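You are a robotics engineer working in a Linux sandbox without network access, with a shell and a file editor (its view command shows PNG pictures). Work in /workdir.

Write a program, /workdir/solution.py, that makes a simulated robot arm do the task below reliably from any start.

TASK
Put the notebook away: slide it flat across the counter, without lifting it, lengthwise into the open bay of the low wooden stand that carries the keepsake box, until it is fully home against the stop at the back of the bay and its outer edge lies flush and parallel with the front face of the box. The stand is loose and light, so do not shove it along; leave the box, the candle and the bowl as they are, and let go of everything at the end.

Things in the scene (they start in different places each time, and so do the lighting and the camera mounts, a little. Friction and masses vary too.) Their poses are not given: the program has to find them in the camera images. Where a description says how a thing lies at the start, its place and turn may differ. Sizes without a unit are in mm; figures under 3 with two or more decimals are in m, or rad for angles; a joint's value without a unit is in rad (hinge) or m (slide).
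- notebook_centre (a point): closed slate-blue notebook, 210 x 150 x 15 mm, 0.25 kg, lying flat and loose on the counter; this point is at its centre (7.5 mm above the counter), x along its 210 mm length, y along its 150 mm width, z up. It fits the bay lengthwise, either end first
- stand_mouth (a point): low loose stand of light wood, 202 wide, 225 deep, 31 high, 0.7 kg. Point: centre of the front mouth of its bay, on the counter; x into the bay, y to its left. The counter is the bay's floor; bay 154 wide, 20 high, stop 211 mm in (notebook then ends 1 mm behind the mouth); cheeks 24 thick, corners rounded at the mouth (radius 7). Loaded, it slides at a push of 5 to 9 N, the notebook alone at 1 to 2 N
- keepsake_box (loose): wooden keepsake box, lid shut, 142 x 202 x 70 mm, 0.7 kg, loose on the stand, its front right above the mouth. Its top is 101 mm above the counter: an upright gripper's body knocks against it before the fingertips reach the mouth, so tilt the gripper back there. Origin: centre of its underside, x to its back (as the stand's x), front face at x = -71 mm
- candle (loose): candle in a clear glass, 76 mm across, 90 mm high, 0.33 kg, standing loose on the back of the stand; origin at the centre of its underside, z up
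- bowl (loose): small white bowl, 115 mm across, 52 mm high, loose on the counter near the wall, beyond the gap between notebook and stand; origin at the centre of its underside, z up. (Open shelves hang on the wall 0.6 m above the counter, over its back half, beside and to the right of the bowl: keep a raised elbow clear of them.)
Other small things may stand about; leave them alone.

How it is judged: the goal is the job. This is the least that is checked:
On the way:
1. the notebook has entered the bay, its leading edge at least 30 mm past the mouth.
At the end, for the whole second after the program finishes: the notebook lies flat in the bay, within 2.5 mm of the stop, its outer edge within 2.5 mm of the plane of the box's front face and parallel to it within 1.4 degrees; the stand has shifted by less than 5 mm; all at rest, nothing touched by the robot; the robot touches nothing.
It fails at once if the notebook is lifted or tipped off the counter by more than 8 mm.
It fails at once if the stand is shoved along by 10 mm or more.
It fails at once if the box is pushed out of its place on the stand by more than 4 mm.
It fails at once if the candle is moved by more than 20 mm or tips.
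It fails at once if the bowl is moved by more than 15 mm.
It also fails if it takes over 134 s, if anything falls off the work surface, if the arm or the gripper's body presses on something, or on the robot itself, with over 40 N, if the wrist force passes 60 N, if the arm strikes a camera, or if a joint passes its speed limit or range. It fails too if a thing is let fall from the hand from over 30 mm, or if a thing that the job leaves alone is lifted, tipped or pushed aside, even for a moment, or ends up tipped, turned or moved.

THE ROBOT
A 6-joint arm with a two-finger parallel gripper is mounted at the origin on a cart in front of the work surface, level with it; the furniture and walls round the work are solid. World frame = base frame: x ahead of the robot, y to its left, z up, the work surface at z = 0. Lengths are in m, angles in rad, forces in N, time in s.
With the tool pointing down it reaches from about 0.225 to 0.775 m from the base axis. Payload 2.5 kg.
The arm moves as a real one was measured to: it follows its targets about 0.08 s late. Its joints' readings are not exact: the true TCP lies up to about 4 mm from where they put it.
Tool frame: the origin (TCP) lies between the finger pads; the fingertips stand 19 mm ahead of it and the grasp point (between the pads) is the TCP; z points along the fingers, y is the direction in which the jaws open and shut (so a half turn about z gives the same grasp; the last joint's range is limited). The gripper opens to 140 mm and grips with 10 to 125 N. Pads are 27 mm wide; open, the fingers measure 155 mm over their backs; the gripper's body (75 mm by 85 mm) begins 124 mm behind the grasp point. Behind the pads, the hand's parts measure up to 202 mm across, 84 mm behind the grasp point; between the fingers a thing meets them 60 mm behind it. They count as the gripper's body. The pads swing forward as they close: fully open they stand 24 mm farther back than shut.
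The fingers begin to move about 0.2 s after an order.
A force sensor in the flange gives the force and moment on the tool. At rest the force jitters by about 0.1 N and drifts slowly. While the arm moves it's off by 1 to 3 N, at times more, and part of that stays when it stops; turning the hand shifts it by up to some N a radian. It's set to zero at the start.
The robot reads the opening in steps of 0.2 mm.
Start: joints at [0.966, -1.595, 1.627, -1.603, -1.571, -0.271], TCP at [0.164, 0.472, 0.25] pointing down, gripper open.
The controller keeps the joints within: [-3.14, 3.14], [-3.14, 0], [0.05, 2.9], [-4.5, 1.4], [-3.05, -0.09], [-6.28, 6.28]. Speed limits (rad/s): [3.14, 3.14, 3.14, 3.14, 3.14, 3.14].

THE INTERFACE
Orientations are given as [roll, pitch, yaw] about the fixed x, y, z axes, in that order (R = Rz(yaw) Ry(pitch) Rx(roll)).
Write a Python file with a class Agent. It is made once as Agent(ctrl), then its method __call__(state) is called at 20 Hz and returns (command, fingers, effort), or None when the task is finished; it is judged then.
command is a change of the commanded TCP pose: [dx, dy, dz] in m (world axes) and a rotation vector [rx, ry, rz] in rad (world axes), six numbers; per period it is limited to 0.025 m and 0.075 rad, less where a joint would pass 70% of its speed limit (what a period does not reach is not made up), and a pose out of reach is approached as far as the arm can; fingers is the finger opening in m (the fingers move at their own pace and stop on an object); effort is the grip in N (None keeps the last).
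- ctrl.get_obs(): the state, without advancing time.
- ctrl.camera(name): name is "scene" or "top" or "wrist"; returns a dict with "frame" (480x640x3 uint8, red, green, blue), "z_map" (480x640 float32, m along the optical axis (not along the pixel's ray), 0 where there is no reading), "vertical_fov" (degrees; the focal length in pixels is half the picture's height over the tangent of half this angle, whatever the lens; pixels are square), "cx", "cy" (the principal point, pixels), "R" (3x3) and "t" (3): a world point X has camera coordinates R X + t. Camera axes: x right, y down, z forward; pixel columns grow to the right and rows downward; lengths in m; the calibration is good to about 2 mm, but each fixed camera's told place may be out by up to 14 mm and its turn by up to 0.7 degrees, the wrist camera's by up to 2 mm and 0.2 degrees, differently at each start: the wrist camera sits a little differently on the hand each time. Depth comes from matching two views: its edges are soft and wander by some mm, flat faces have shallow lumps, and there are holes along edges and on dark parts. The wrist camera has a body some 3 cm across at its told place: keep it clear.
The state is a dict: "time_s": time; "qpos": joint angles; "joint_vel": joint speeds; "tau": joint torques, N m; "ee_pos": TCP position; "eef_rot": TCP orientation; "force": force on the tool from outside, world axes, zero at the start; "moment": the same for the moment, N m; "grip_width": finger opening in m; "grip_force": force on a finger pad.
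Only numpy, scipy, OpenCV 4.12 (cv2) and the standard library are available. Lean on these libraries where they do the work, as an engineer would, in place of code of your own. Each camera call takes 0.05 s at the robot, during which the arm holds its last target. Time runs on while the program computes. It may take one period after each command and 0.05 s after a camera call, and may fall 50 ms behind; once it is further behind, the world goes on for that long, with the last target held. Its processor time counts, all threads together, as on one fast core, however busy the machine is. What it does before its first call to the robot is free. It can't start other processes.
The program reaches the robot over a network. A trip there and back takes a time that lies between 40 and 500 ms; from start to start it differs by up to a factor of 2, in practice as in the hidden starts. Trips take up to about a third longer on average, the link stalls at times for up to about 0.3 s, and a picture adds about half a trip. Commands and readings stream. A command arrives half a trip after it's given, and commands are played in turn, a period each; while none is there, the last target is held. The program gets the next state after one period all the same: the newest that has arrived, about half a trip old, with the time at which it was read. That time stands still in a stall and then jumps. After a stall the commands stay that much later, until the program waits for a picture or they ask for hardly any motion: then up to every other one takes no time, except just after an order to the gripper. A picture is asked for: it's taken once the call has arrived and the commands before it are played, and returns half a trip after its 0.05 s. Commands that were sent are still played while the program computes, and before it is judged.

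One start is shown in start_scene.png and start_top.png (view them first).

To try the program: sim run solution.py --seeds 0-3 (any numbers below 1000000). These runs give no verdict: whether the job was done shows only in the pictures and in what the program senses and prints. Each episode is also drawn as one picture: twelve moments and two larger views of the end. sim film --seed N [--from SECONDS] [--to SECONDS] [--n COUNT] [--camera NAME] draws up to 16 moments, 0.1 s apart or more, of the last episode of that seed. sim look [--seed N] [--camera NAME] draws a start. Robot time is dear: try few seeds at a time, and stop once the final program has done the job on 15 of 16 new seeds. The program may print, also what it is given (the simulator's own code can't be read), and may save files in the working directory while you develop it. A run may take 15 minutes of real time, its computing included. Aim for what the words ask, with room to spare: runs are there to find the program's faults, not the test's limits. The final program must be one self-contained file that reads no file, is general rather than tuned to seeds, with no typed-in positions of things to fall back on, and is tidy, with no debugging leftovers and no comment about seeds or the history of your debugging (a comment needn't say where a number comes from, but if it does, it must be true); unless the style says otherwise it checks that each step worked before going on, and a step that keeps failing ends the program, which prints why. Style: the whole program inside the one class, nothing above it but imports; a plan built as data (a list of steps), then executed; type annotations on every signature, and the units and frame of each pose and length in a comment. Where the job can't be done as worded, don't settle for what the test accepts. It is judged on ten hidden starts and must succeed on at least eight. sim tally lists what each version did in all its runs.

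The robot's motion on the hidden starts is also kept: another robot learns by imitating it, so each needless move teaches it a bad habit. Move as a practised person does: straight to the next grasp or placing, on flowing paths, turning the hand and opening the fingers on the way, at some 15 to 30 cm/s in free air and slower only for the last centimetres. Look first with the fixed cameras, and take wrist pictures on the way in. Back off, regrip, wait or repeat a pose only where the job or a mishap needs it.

View /workdir/start_scene.png

View /workdir/start_top.png

```bash
cd /workdir; ls -la; sim --help; sim run --help; sim look --help; sim film --help; nproc; python3 -V
```

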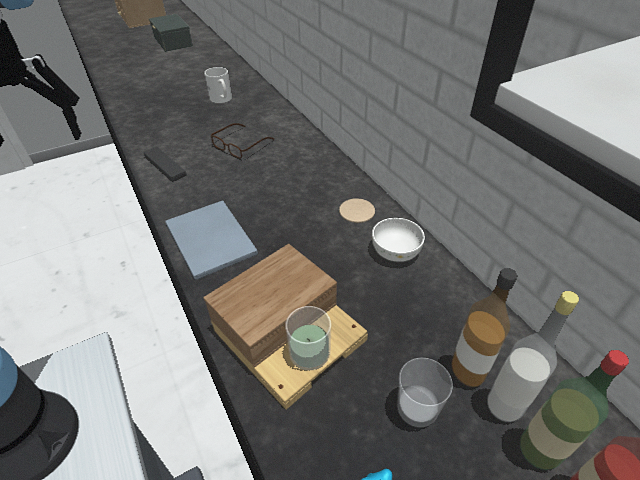

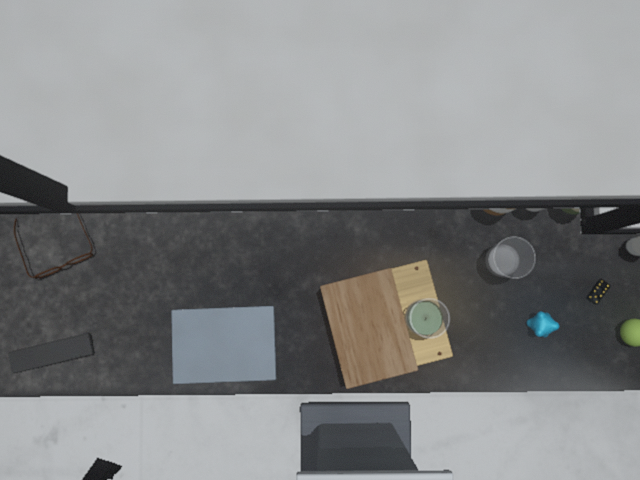

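```text
total 876
drwxr-xr-x  3 agent agent   4096 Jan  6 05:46 .
drwxr-xr-x 23 root  root    4096 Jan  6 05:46 ..
drwxr-xr-x  2 agent agent   4096 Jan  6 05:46 pics
-rw-r--r--  1 agent agent 516466 Jan  1  1970 start_scene.png
-rw-r--r--  1 agent agent 364188 Jan  1  1970 start_top.png
usage: sim [-h] {run,look,film,tally} ...

positional arguments:
  {run,look,film,tally}

options:
  -h, --help            show this help message and exit
usage: sim run [-h] [--seeds SEEDS] [--film] program

positional arguments:
  program

options:
  -h, --help     show this help message and exit
  --seeds SEEDS
  --film
usage: sim look [-h] [--seed SEED] [--camera CAMERA]

options:
  -h, --help       show this help message and exit
  --seed SEED
  --camera CAMERA
usage: sim film [-h] [--seed SEED] [--from START] [--to STOP] [--n N]
                [--camera CAMERA]

options:
  -h, --help       show this help message and exit
  --seed SEED
  --from START
  --to STOP
  --n N
  --camera CAMERA
4
Python 3.13.15
```

```bash
cd /workdir; for s in 0 1 2 3 4 5; do sim look --seed $s --camera top; done; sim look --seed 0 --camera wrist; sim look --seed 1; ls pics; sim tally; python3 -c "import matplotlib; print(matplotlib.__version__)"; pip list 2>/dev/null
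```

```text
picture: /workdir/pics/look_1.png
picture: /workdir/pics/look_2.png
picture: /workdir/pics/look_3.png
picture: /workdir/pics/look_4.png
picture: /workdir/pics/look_5.png
picture: /workdir/pics/look_6.png
picture: /workdir/pics/look_7.png
picture: /workdir/pics/look_8.png
look_1.png
look_2.png
look_3.png
look_4.png
look_5.png
look_6.png
look_7.png
look_8.png
no runs yet
Traceback (most recent call last):
  File "<string>", line 1, in <module>
    import matplotlib; print(matplotlib.__version__)
    ^^^^^^^^^^^^^^^^^
ModuleNotFoundError: No module named 'matplotlib'
```

```bash
cd /workdir; python3 -c "
import cv2,numpy as np
im=[cv2.imread(f'pics/look_{i}.png') for i in range(1,9)]
print([i.shape for i in im])
im=[cv2.resize(i,(640,480)) for i in im]
cv2.imwrite('m.png',np.vstack([np.hstack(im[i:i+2]) for i in range(0,8,2)]))"
```

View /workdir/m.png

```text
[(480, 640, 3), (480, 640, 3), (480, 640, 3), (480, 640, 3), (480, 640, 3), (480, 640, 3), (480, 640, 3), (480, 640, 3)]
```

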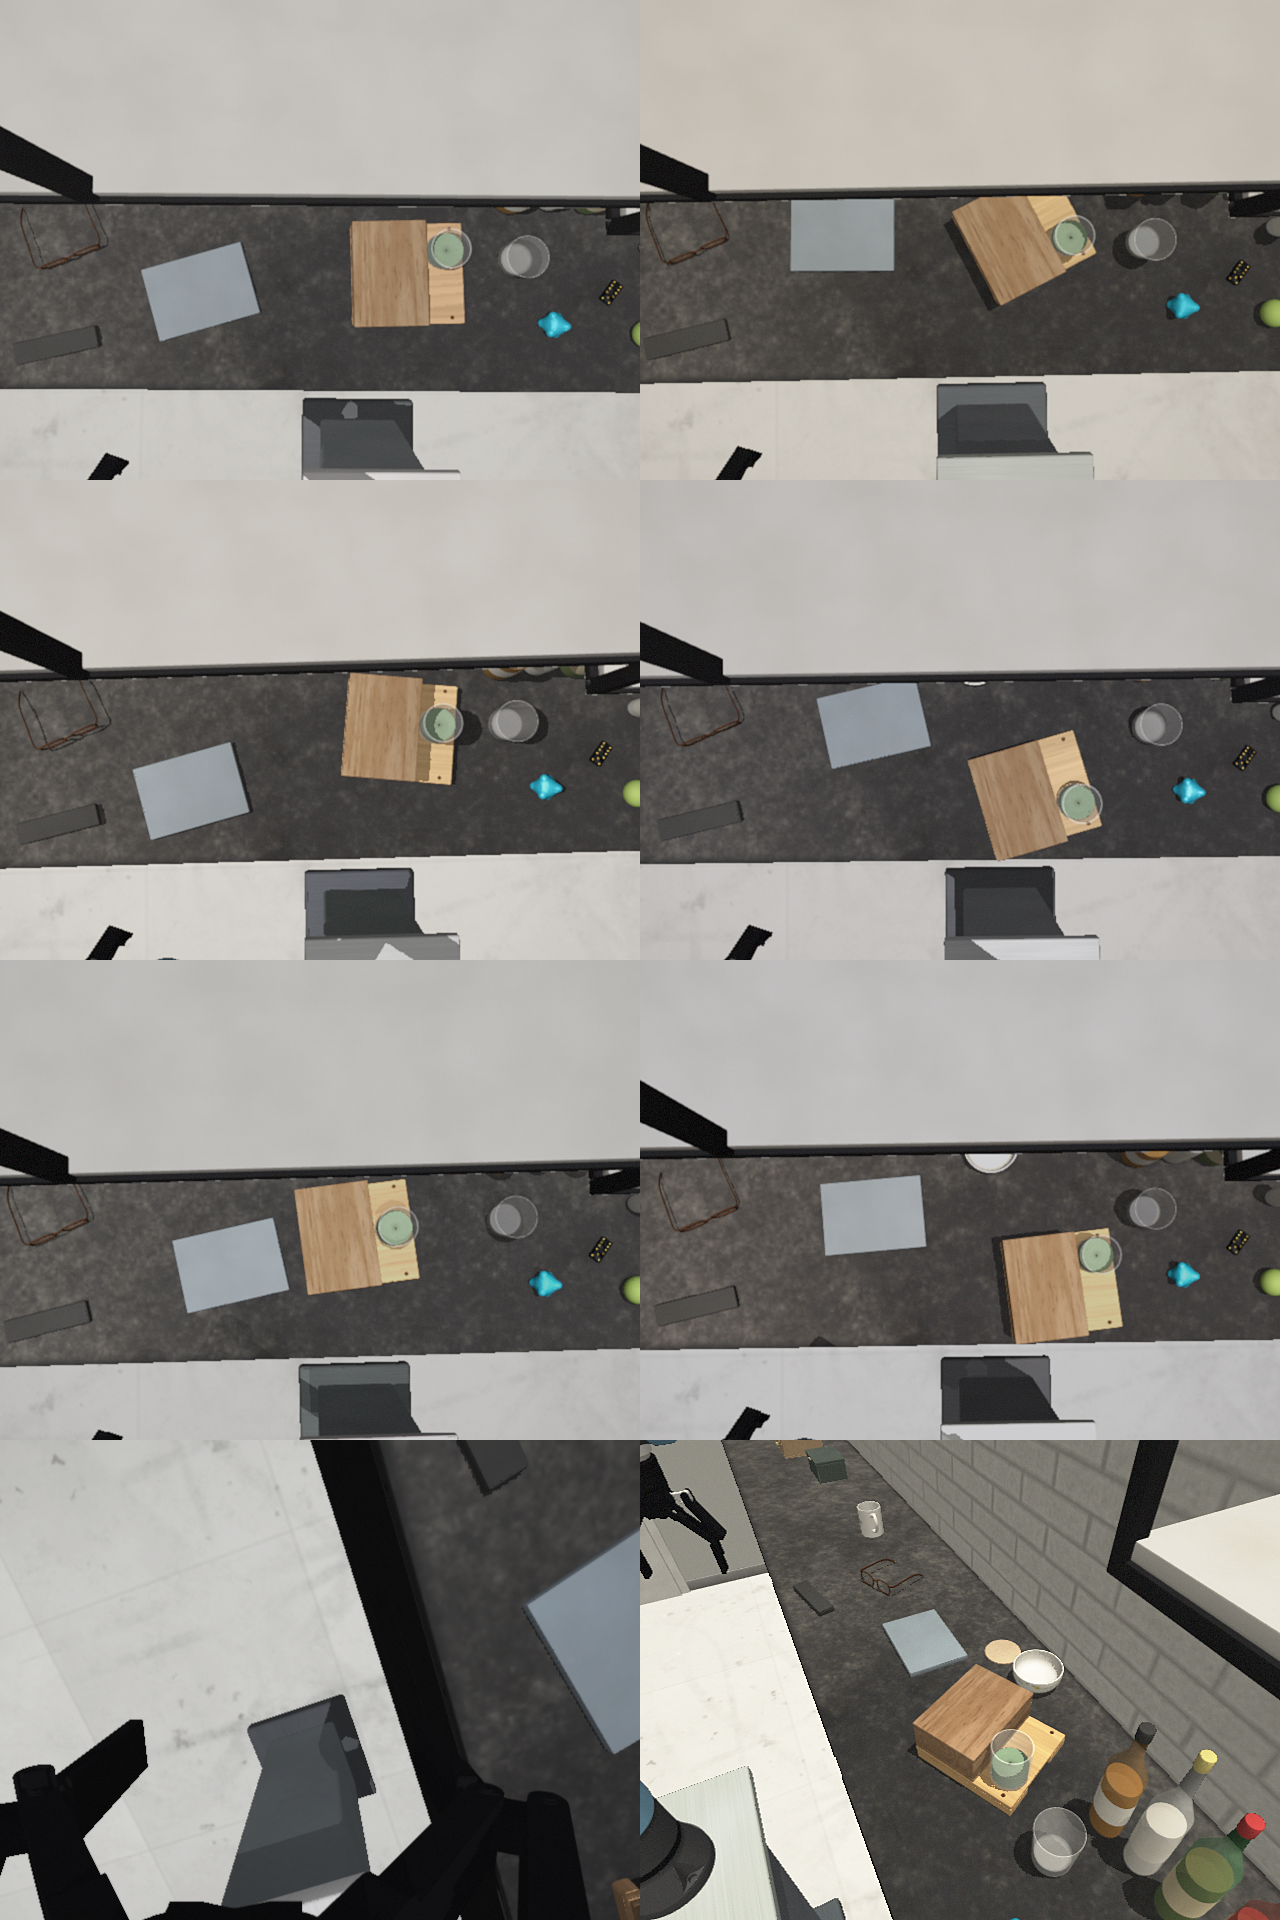

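```bash
cd /workdir; mkdir -p dev; cat > dev/dump.py <<'E'
import pickle, numpy as np, time
class Agent:
    def __init__(s, ctrl): s.c=ctrl
    def __call__(s, st):
        d={'st':st}
        for n in ('top','scene','wrist'):
            d[n]=s.c.camera(n); print(n, s.c.get_obs()['time_s'])
        pickle.dump(d,open('/workdir/dev/d_%d.pkl'%int(time.time()*1000),'wb'))
        print(st)
        return None
E
time sim run dev/dump.py --seeds 0-5; ls dev
```

```text
seed 0: ran (3.28 s)
  peaks (forces smoothed over 0.04 s; joint_speed as a share of its limit): {'wrist_N': 0.02, 'joint_speed': 0.0}
  printed:
    top 0.475
    scene 1.125
    wrist 1.75
    {'time_s': 0.0, 'qpos': array([ 0.9657  , -1.5945  ,  1.6272  , -1.6035  , -1.5708  , -0.271308]), 'joint_vel': array([ 0.00113595, -0.000606  , -0.00239247, -0.00104851, -0.00192599,
            0.00015435]), 'tau': array([ 4.35301418e-02, -2.25801507e+01, -2.37048501e+01, -2.69976682e+00,
            2.71019554e-03,  2.11273003e-02]), 'ee_pos': array([0.16381443, 0.47241215, 0.25019886]), 'eef_rot': array([ 3.14158813e+00, -2.55445470e-06,  1.23700800e+00]), 'force': array([0., 0., 0.]), 'moment': array([-4.76335004e-05, -6.70218568e-04,  4.05422182e-04]), 'grip_force': 0.0, 'grip_width': 0.14007}
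seed 1: ran (2.62 s)
  peaks (forces smoothed over 0.04 s; joint_speed as a share of its limit): {'wrist_N': 0.02, 'joint_speed': 0.0}
  printed:
    top 0.3083
    scene 0.725
    wrist 1.1917
    {'time_s': 0.0, 'qpos': array([ 0.9657  , -1.5945  ,  1.6272  , -1.6035  , -1.5708  , -0.271296]), 'joint_vel': array([-0.00037694,  0.00046048, -0.0020698 , -0.00022903,  0.00228392,
            0.00206327]), 'tau': array([  0.05502999, -22.64969024, -23.67860343,  -2.69189138,
             0.06131087,   0.04929879]), 'ee_pos': array([0.16381443, 0.47241215, 0.25019886]), 'eef_rot': array([ 3.14158813e+00, -2.55450898e-06,  1.23699600e+00]), 'force': array([0., 0., 0.]), 'moment': array([0.00776821, 0.00517851, 0.00292715]), 'grip_force': 0.0, 'grip_width': 0.14007}
seed 2: ran (3.53 s)
  peaks (forces smoothed over 0.04 s; joint_speed as a share of its limit): {'wrist_N': 0.02, 'joint_speed': 0.0}
  printed:
    top 0.5
    scene 1.25
    wrist 1.9917
    {'time_s': 0.0, 'qpos': array([ 0.9657  , -1.5945  ,  1.6272  , -1.6035  , -1.5708  , -0.271296]), 'joint_vel': array([-0.00064976, -0.00090545,  0.00118965,  0.00065137,  0.00122384,
           -0.00145433]), 'tau': array([ 4.37206489e-02, -2.26964355e+01, -2.37069225e+01, -2.70082400e+00,
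            7.52209743e-03, -3.82845779e-02]), 'ee_pos': array([0.16381443, 0.47241215, 0.25019886]), 'eef_rot': array([ 3.14158813e+00, -2.55450898e-06,  1.23699600e+00]), 'force': array([0., 0., 0.]), 'moment': array([-0.00011925,  0.00112855,  0.00085103]), 'grip_force': 0.0, 'grip_width': 0.14007}
seed 3: ran (2.72 s)
  peaks (forces smoothed over 0.04 s; joint_speed as a share of its limit): {'wrist_N': 0.02, 'joint_speed': 0.0}
  printed:
    top 0.325
    scene 0.8
    wrist 1.2667
    {'time_s': 0.0, 'qpos': array([ 0.9657  , -1.5945  ,  1.6272  , -1.6035  , -1.570788, -0.271296]), 'joint_vel': array([-1.01005427e-03,  1.16792105e-03,  3.78375031e-05,  1.08686943e-03,
           -5.33985322e-04, -9.40565946e-04]), 'tau': array([-6.64094665e-04, -2.27749721e+01, -2.37188695e+01, -2.64132902e+00,
            3.25466108e-02, -7.68980260e-03]), 'ee_pos': array([0.16381122, 0.47241437, 0.25019886]), 'eef_rot': array([-3.14158562e+00, -5.77027209e-06,  1.23699600e+00]), 'force': array([0., 0., 0.]), 'moment': array([-0.00611548,  0.00095785,  0.00466199]), 'grip_force': 0.0, 'grip_width': 0.14007}
seed 4: ran (3.55 s)
  peaks (forces smoothed over 0.04 s; joint_speed as a share of its limit): {'wrist_N': 0.02, 'joint_speed': 0.0}
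  printed:
    top 0.5167
    scene 1.2833
    wrist 2.025
    {'time_s': 0.0, 'qpos': array([ 0.9657  , -1.5945  ,  1.6272  , -1.6035  , -1.5708  , -0.271296]), 'joint_vel': array([-0.00019717,  0.00059288, -0.00082387, -0.00111453, -0.00111155,
            0.00067476]), 'tau': array([  0.03447233, -22.73758141, -23.71910708,  -2.67979412,
            -0.03990372,  -0.0291044 ]), 'ee_pos': array([0.16381443, 0.47241215, 0.25019886]), 'eef_rot': array([ 3.14158813e+00, -2.55450898e-06,  1.23699600e+00]), 'force': array([0., 0., 0.]), 'moment': array([ 0.00108484, -0.00202901,  0.00949477]), 'grip_force': 0.0, 'grip_width': 0.14007}
seed 5: ran (3.39 s)
  peaks (forces smoothed over 0.04 s; joint_speed as a share of its limit): {'wrist_N': 0.02, 'joint_speed': 0.0}
  printed:
    top 0.4917
    scene 1.1667
    wrist 1.875
    {'time_s': 0.0, 'qpos': array([ 0.9657  , -1.5945  ,  1.6272  , -1.6035  , -1.5708  , -0.271308]), 'joint_vel': array([ 0.00063642,  0.00238374, -0.00126818, -0.00209064,  0.00057248,
            0.00011995]), 'tau': array([  0.03971781, -22.8347752 , -23.77222316,  -2.65535192,
            -0.05413683,   0.02460406]), 'ee_pos': array([0.16381443, 0.47241215, 0.25019886]), 'eef_rot': array([ 3.14158813e+00, -2.55445470e-06,  1.23700800e+00]), 'force': array([0., 0., 0.]), 'moment': array([-0.00913768, -0.00321382, -0.00077957]), 'grip_force': 0.0, 'grip_width': 0.14007}
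6 run
d_1799214444121.pkl
d_1799214444148.pkl
d_1799214444480.pkl
d_1799214444814.pkl
d_1799214448925.pkl
d_1799214448950.pkl
dump.py

real	0m9.750s
user	0m0.030s
sys	0m0.005s
```

```bash
cd /workdir; cat > dev/u.py <<'E'
import pickle,glob,numpy as np,cv2
from scipy.spatial.transform import Rotation as Ro
np.set_printoptions(precision=4,suppress=True,linewidth=150)
def cloud(c):
    z=c['z_map'];f=240/np.tan(np.radians(c['vertical_fov'])/2)
    v,u=np.mgrid[:480,:640]
    P=np.stack([(u-c['cx'])/f*z,(v-c['cy'])/f*z,z],-1)
    return (P-c['t'])@np.array(c['R'])
E
cat > dev/a.py <<'E'
from u import *
rows=[]
for k,fn in enumerate(sorted(glob.glob('d_*.pkl'))):
    d=pickle.load(open(fn,'rb'));row=[]
    for n in('top','scene','wrist'):
        c=d[n];R=np.array(c['R']);C=-R.T@c['t']
        if k<2:print(n,c['vertical_fov'],c['cx'],c['cy'],C,R[2],c.keys())
        if n=='wrist':
            Rt=Ro.from_euler('xyz',d['st']['eef_rot']).as_matrix()
            print('cam in tool',Rt.T@(C-d['st']['ee_pos']),(R@Rt).ravel())
        P=cloud(c);h=np.clip((P[...,2]+.02)/.14*255,0,255).astype(np.uint8)
        im=cv2.applyColorMap(h,cv2.COLORMAP_TURBO);im[c['z_map']==0]=0
        row.append(im)
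    rows.append(np.hstack(row))
cv2.imwrite('../m.png',np.vstack(rows[:3]))
E
cd dev; python3 a.py
```

View /workdir/m.png

```text
top 39.944115645462524 317.89459353771554 242.95525418702687 [0.5013 0.1263 1.3548] [ 0.0541 -0.0013 -0.9985] dict_keys(['frame', 'z_map', 'vertical_fov', 'cx', 'cy', 'R', 't'])
scene 56.54168242659966 325.20920451711225 241.66467444495734 [ 0.3154 -0.4929  0.7394] [ 0.3153  0.6327 -0.7073] dict_keys(['frame', 'z_map', 'vertical_fov', 'cx', 'cy', 'R', 't'])
wrist 60.79791837503433 316.7715567998694 241.86110229657456 [0.21   0.5425 0.455 ] [-0.0795 -0.2303 -0.9699] dict_keys(['frame', 'z_map', 'vertical_fov', 'cx', 'cy', 'R', 't'])
cam in tool [ 0.0813  0.0207 -0.2048] [ 0.0013  1.      0.     -0.9699  0.0013 -0.2436 -0.2436  0.0003  0.9699]
top 39.944115645462524 317.89459353771554 242.95525418702687 [0.5089 0.115  1.3858] [ 0.0616 -0.0019 -0.9981] dict_keys(['frame', 'z_map', 'vertical_fov', 'cx', 'cy', 'R', 't'])
scene 56.54168242659966 325.20920451711225 241.66467444495734 [ 0.3007 -0.494   0.7499] [ 0.2976  0.6377 -0.7104] dict_keys(['frame', 'z_map', 'vertical_fov', 'cx', 'cy', 'R', 't'])
wrist 60.79791837503433 316.7715567998694 241.86110229657456 [0.21   0.5425 0.455 ] [-0.0795 -0.2303 -0.9699] dict_keys(['frame', 'z_map', 'vertical_fov', 'cx', 'cy', 'R', 't'])
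cam in tool [ 0.0813  0.0207 -0.2049] [ 0.0013  1.      0.     -0.9699  0.0013 -0.2436 -0.2436  0.0003  0.9699]
cam in tool [ 0.0813  0.0207 -0.2049] [ 0.0013  1.      0.     -0.9699  0.0013 -0.2436 -0.2436  0.0003  0.9699]
cam in tool [ 0.0813  0.0207 -0.2048] [ 0.0013  1.      0.     -0.9699  0.0013 -0.2436 -0.2436  0.0003  0.9699]
cam in tool [ 0.0813  0.0207 -0.2048] [ 0.0013  1.      0.     -0.9699  0.0013 -0.2436 -0.2436  0.0003  0.9699]
cam in tool [ 0.0813  0.0207 -0.2048] [ 0.0013  1.      0.     -0.9699  0.0013 -0.2436 -0.2436  0.0003  0.9699]
```

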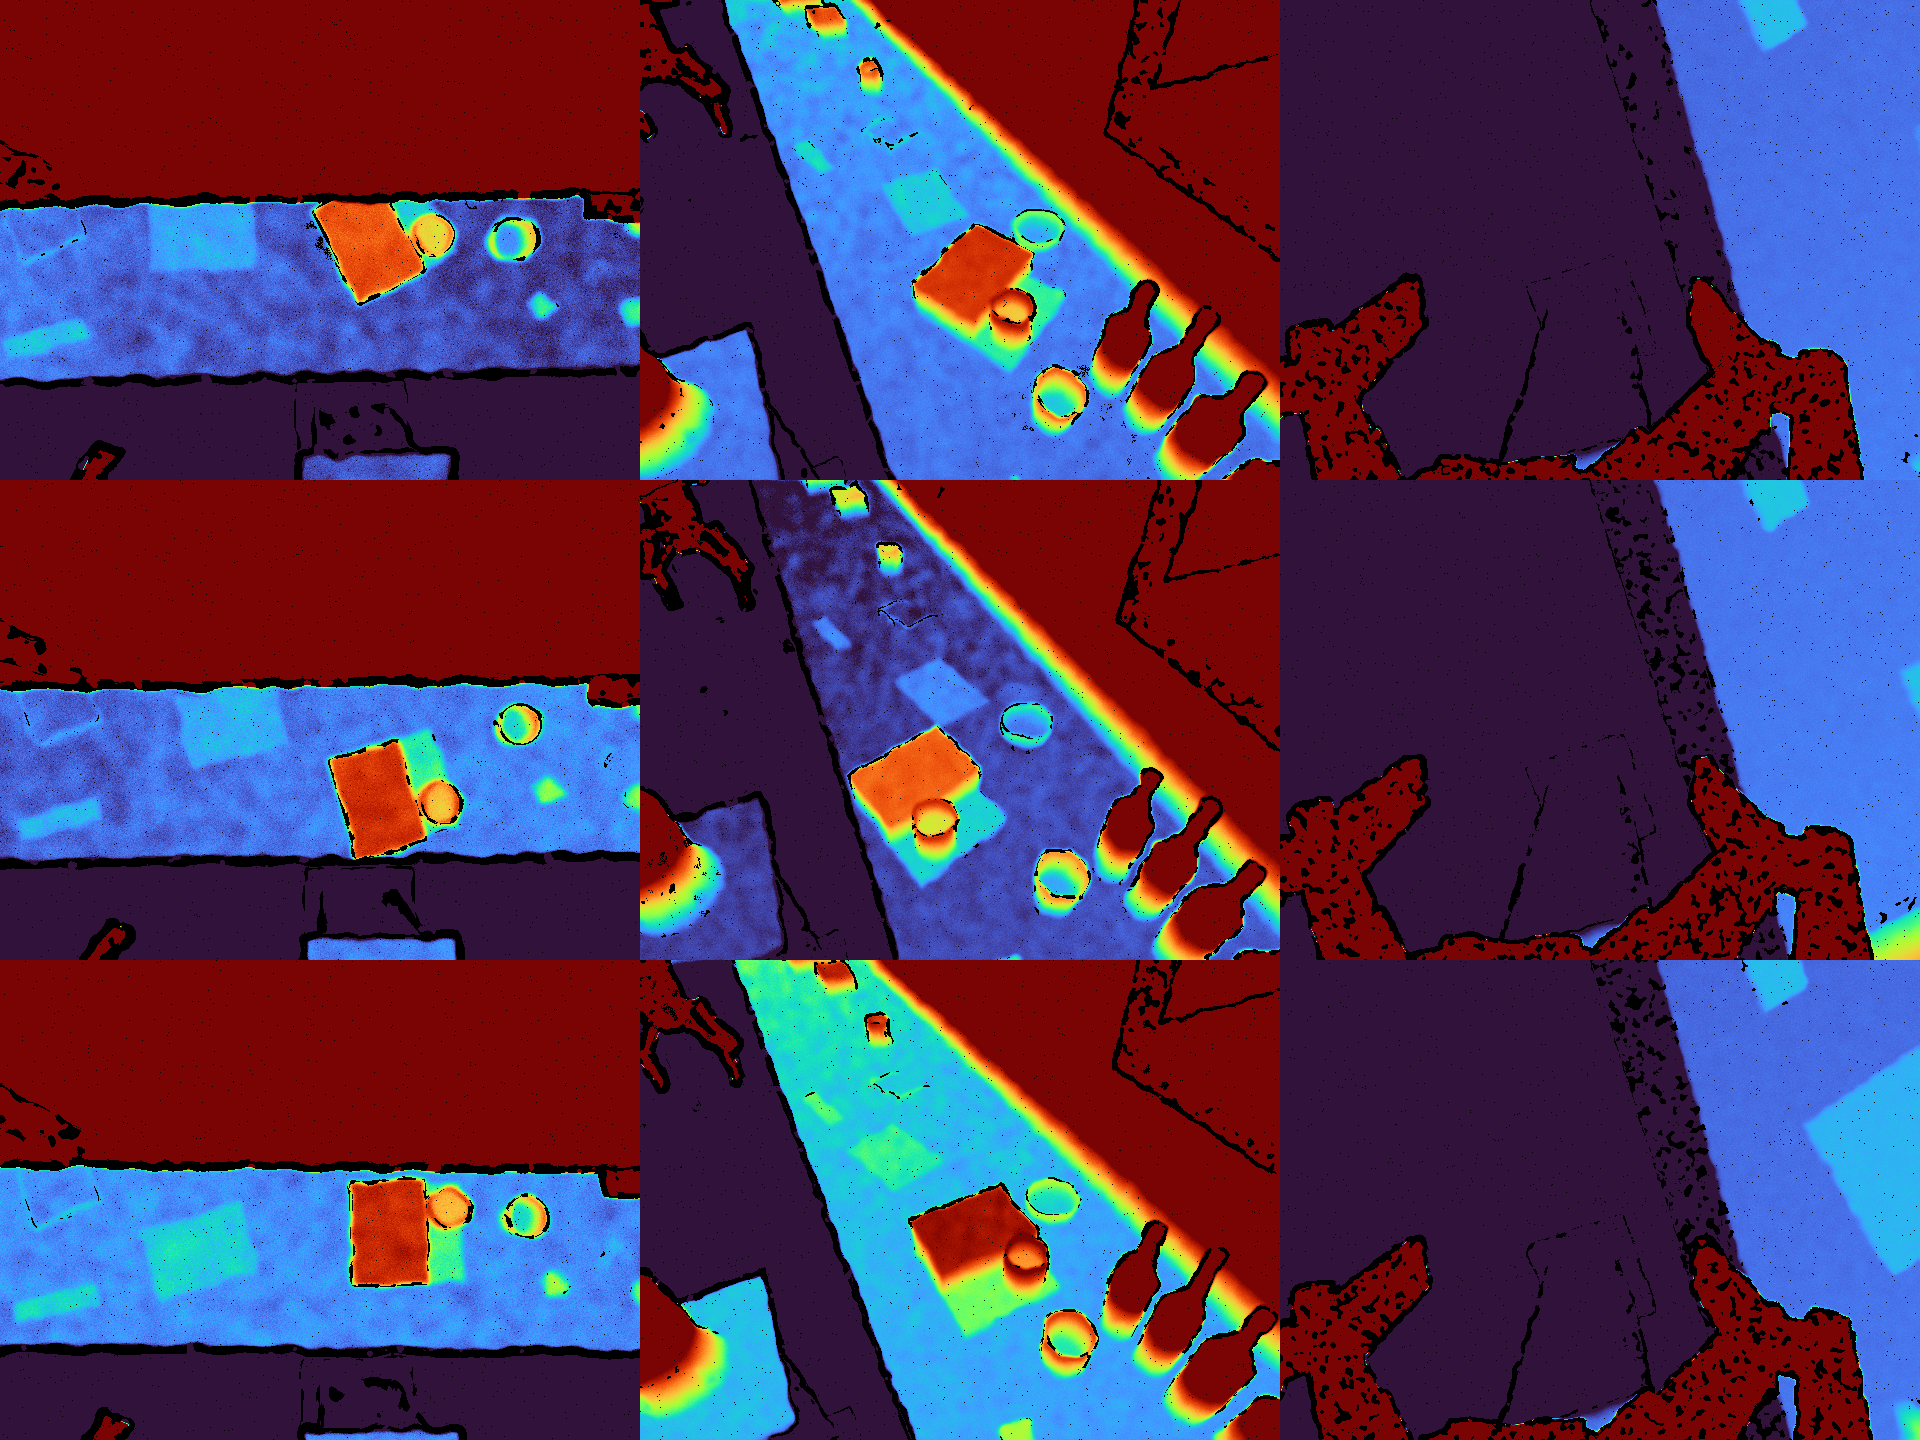

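```bash
cd /workdir/dev; cat > co.py <<'E'
from u import *
def level(c,step=2):
    P=cloud(c)[::step,::step];ok=c['z_map'][::step,::step]>0
    m=ok&(abs(P[...,2])<.035)&(P[...,0]>.3)&(np.hypot(P[...,0],P[...,1])<.95)
    Q=P[m][::5];A=np.c_[Q[:,:2],np.ones(len(Q))];k=np.array([0,0,np.median(Q[:,2])])
    for tol in(.015,.008,.005,.004,.003):
        s=abs(Q[:,2]-A@k)<tol;k=np.linalg.lstsq(A[s],Q[s,2],rcond=None)[0]
    n=np.array([-k[0],-k[1],1]);n/=np.linalg.norm(n)
    Rr=Ro.from_rotvec(np.cross(n,[0,0,1])).as_matrix();C=-np.array(c['R']).T@c['t']
    P=(P-C)@Rr.T+C;P[...,2]-=np.median(((Q[s]-C)@Rr.T+C)[:,2])
    return P,ok,c['frame'][::step,::step]
def blobs(P,m):
    m=cv2.morphologyEx(m.astype(np.uint8),cv2.MORPH_OPEN,np.ones((3,3)))
    n,l,st,_=cv2.connectedComponentsWithStats(m)
    out=[]
    for i in np.argsort(-st[1:,4])[:3]+1:
        if st[i,4]<100:continue
        out.append((cv2.minAreaRect(P[l==i][:,:2].astype(np.float32)),l==i))
    return out
def coarse(c):
    P,ok,im=level(c);im=im.astype(float);z=P[...,2]
    nb=ok&(z>.007)&(z<.024)&(im[...,2]>im[...,0]*1.08)&(im[...,2]>70)
    bx=ok&(abs(z-.101)<.008)&(im[...,0]>im[...,2]*1.2)
    return blobs(P,nb),blobs(P,bx),im
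if __name__=='__main__':
  for fn in sorted(glob.glob('d_*.pkl')):
    d=pickle.load(open(fn,'rb'));print(fn)
    for n in('top','scene'):
        a,b,im=coarse(d[n])
        for nm,L in(('nb',a),('bx',b)):
            for r,m in L: print('  ',n,nm,np.array([*r[0],*r[1],r[2]]),m.sum(),np.median(im[m],0))
    P,ok,im=level(d['top']);m=ok&(abs(P[...,2])<.004)&(abs(P[...,1]-.3)<.1);print('edge',np.percentile(P[m][:,0],1))
E
python3 co.py
```

```text
d_1799214444121.pkl
   top bx [ 0.5741  0.0128  0.1909  0.1407 22.4011] 1458 [160. 127.  93.]
   scene bx [ 0.584   0.0006  0.2028  0.1509 27.101 ] 1415 [182. 140. 100.]
edge 0.31586190336586867
d_1799214444148.pkl
   top nb [ 0.5942  0.3013  0.1488  0.2083 10.3283] 1447 [146. 153. 160.]
   top bx [ 0.4347  0.008   0.1909  0.1342 15.2233] 1469 [158. 128.  99.]
   scene nb [ 0.5956  0.3129  0.1532  0.219  12.6752] 820 [152. 164. 171.]
   scene bx [ 0.4356  0.018   0.2049  0.1444 15.287 ] 1567 [169. 133.  97.]
edge 0.32354508523918124
d_1799214444480.pkl
   top bx [ 0.5532 -0.0053  0.1905  0.1365  3.5483] 1615 [161. 131. 100.]
   scene nb [ 0.5105  0.3589  0.1556  0.2179 15.9198] 793 [159. 172. 179.]
   scene bx [ 0.5479 -0.0171  0.1466  0.1996 89.8184] 1421 [178. 141. 105.]
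edge 0.3334753802678684
d_1799214444814.pkl
   top bx [ 0.5819 -0.0098  0.1395  0.1971 81.074 ] 1568 [168. 136. 103.]
   scene nb [ 0.4537  0.3904  0.1536  0.2173 13.4023] 778 [165. 177. 184.]
   scene bx [ 0.5694 -0.0043  0.1432  0.203  82.8619] 1319 [183. 142. 104.]
edge 0.33234360778561506
d_1799214448925.pkl
   top bx [ 0.4293 -0.046   0.1924  0.138   4.1898] 1593 [176. 140. 105.]
   scene nb [ 0.5877  0.2366  0.1439  0.1051 13.2992] 202 [189. 201. 207.]
   scene bx [ 0.4326 -0.0492  0.1972  0.1526  5.3727] 1974 [207. 159. 114.]
edge 0.3236438903000638
d_1799214448950.pkl
   top nb [ 0.5041  0.2845  0.1176  0.0802 80.5356] 251 [161. 169. 174.]
   top nb [ 0.5141  0.3735  0.0749  0.0727 29.6146] 178 [161. 169. 174.]
   top bx [0.545  0.0776 0.1924 0.1293 3.3527] 1519 [174. 142. 108.]
   scene nb [ 0.4896  0.3068  0.1502  0.1792 10.3117] 486 [180. 192. 197.]
   scene bx [0.5459 0.0716 0.2059 0.1496 4.3639] 1208 [202. 156. 114.]
edge 0.32109859413544156
```

```bash
cd /workdir/dev; sed -i 's/im\[...,0\]\*1.08/im[...,0]*1.0/' co.py; python3 co.py | grep nb
cat > e1.py <<'E'
import sys; sys.path.insert(0,'/workdir/dev')
import pickle, numpy as np, time, cv2
from scipy.spatial.transform import Rotation as Ro
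from co import coarse
def rect(r):
    (x,y),(w,h),a=r;a=np.radians(a)
    if w<h:a+=np.pi/2
    return np.array([x,y]),a
def ori(head,tilt):
    return Ro.from_euler('z',head+np.pi)*Ro.from_euler('y',tilt)*Ro.from_euler('x',np.pi)
class Agent:
    def __init__(s, ctrl): s.c=ctrl;s.g=None;s.log=[];s.pics={};s.w=.11;s.tag=''
    def __call__(s, st):
        s.st=st
        if s.g is None:
            s.p=st['ee_pos'].copy();s.R=Ro.from_euler('xyz',st['eef_rot']);s.g=s.run()
        try:p,R=next(s.g)
        except StopIteration:
            pickle.dump((s.log,s.pics),open('/workdir/dev/e1_%d.pkl'%int(time.time()*1000),'wb'));return None
        c=np.r_[p-s.p,(R*s.R.inv()).as_rotvec()];s.p=np.array(p);s.R=R
        s.log.append((s.tag,s.p,R.as_rotvec(),st))
        return c,s.w,60
    def move(s,p,R,T):
        p0,R0=s.p.copy(),s.R;rv=(R*R0.inv()).as_rotvec();n=int(T*20)
        for i in range(1,n+1):
            u=i/n;u=u*u*(3-2*u);yield p0+(p-p0)*u,Ro.from_rotvec(rv*u)*R0
    def hold(s,n):
        for i in range(n):yield s.p,s.R
    def pic(s,k,n='wrist'):
        c=s.c.camera(n);c['st']=s.c.get_obs();c['p']=s.p;c['Rc']=s.R.as_rotvec();s.pics[k]=c;return c
    def run(s):
        a,b,_=coarse(s.pic('scene','scene'))
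        n,na=rect(a[0][0]);bx,ba=rect(b[0][0]);ba+=np.pi/2
        fix=lambda a:(a+np.pi)%np.pi-np.pi
        na,ba=fix(na),fix(ba);print(n,na,bx,ba)
        d=np.array([np.cos(na),np.sin(na)]);db=np.array([np.cos(ba),np.sin(ba)]);mouth=bx-.071*db
        s.w=.14
        q=n-.04*d
        yield from s.move(np.r_[q,.17],ori(na,.3),2.5);yield from s.hold(3);s.pic('look1')
        s.w=.11
        yield from s.move(np.r_[q,.10],ori(na,.3),1.);yield from s.hold(3);s.pic('look2')
        yield from s.move(np.r_[q,.036],ori(na,.3),1.);yield from s.hold(12);s.pic('look3')
        f0=s.st['force'].copy();s.tag='down'
        while s.st['force'][2]-f0[2]<6 and s.p[2]>0.005:
            yield s.p-[0,0,.0002],s.R
        s.tag='hold';yield from s.hold(15);s.pic('pressed');print(s.p,s.st['force']-f0)
        s.tag='drag'
        yield from s.move(np.r_[mouth-(.105+.04+.03)*db,s.p[2]],ori(ba,.3),2.5)
        s.tag='hold2';yield from s.hold(12);s.pic('dragged');s.pic('scene2','scene')
        s.tag='up'
        yield from s.move(s.p+[0,0,.02],s.R,.8);yield from s.hold(10)
E
python3 -c "
from e1 import *
print(ori(-np.pi/2,.3).as_matrix())"
```

```text
   top nb [ 0.5914  0.3473  0.2094  0.1349 89.6753] 1564 [147. 152. 153.]
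   scene nb [ 0.6075  0.3343  0.2194  0.1521 89.9554] 813 [164. 173. 173.]
   top nb [ 0.5942  0.3013  0.1488  0.2083 10.3283] 1465 [146. 153. 160.]
   scene nb [ 0.5954  0.3141  0.1532  0.2216 12.6752] 826 [152. 164. 171.]
   top nb [ 0.5185  0.373   0.1483  0.2146 17.0642] 1727 [149. 156. 161.]
   scene nb [ 0.511   0.3594  0.1568  0.2172 15.102 ] 806 [159. 172. 179.]
   top nb [ 0.466   0.3842  0.1523  0.2118 14.3628] 1653 [154. 161. 165.]
   scene nb [ 0.4551  0.3914  0.156   0.2223 14.1534] 797 [165. 177. 184.]
   top nb [0.581  0.293  0.1509 0.2092 2.6352] 1660 [163. 168. 171.]
   scene nb [0.5834 0.2982 0.1532 0.2204 4.5783] 884 [186. 197. 202.]
   top nb [ 0.4983  0.2956  0.1522  0.2104 10.6537] 1779 [161. 169. 174.]
   scene nb [ 0.4919  0.3091  0.1539  0.1882 12.8864] 731 [180. 192. 197.]
[[ 0.      1.      0.    ]
 [ 0.9553 -0.     -0.2955]
 [-0.2955  0.     -0.9553]]
```

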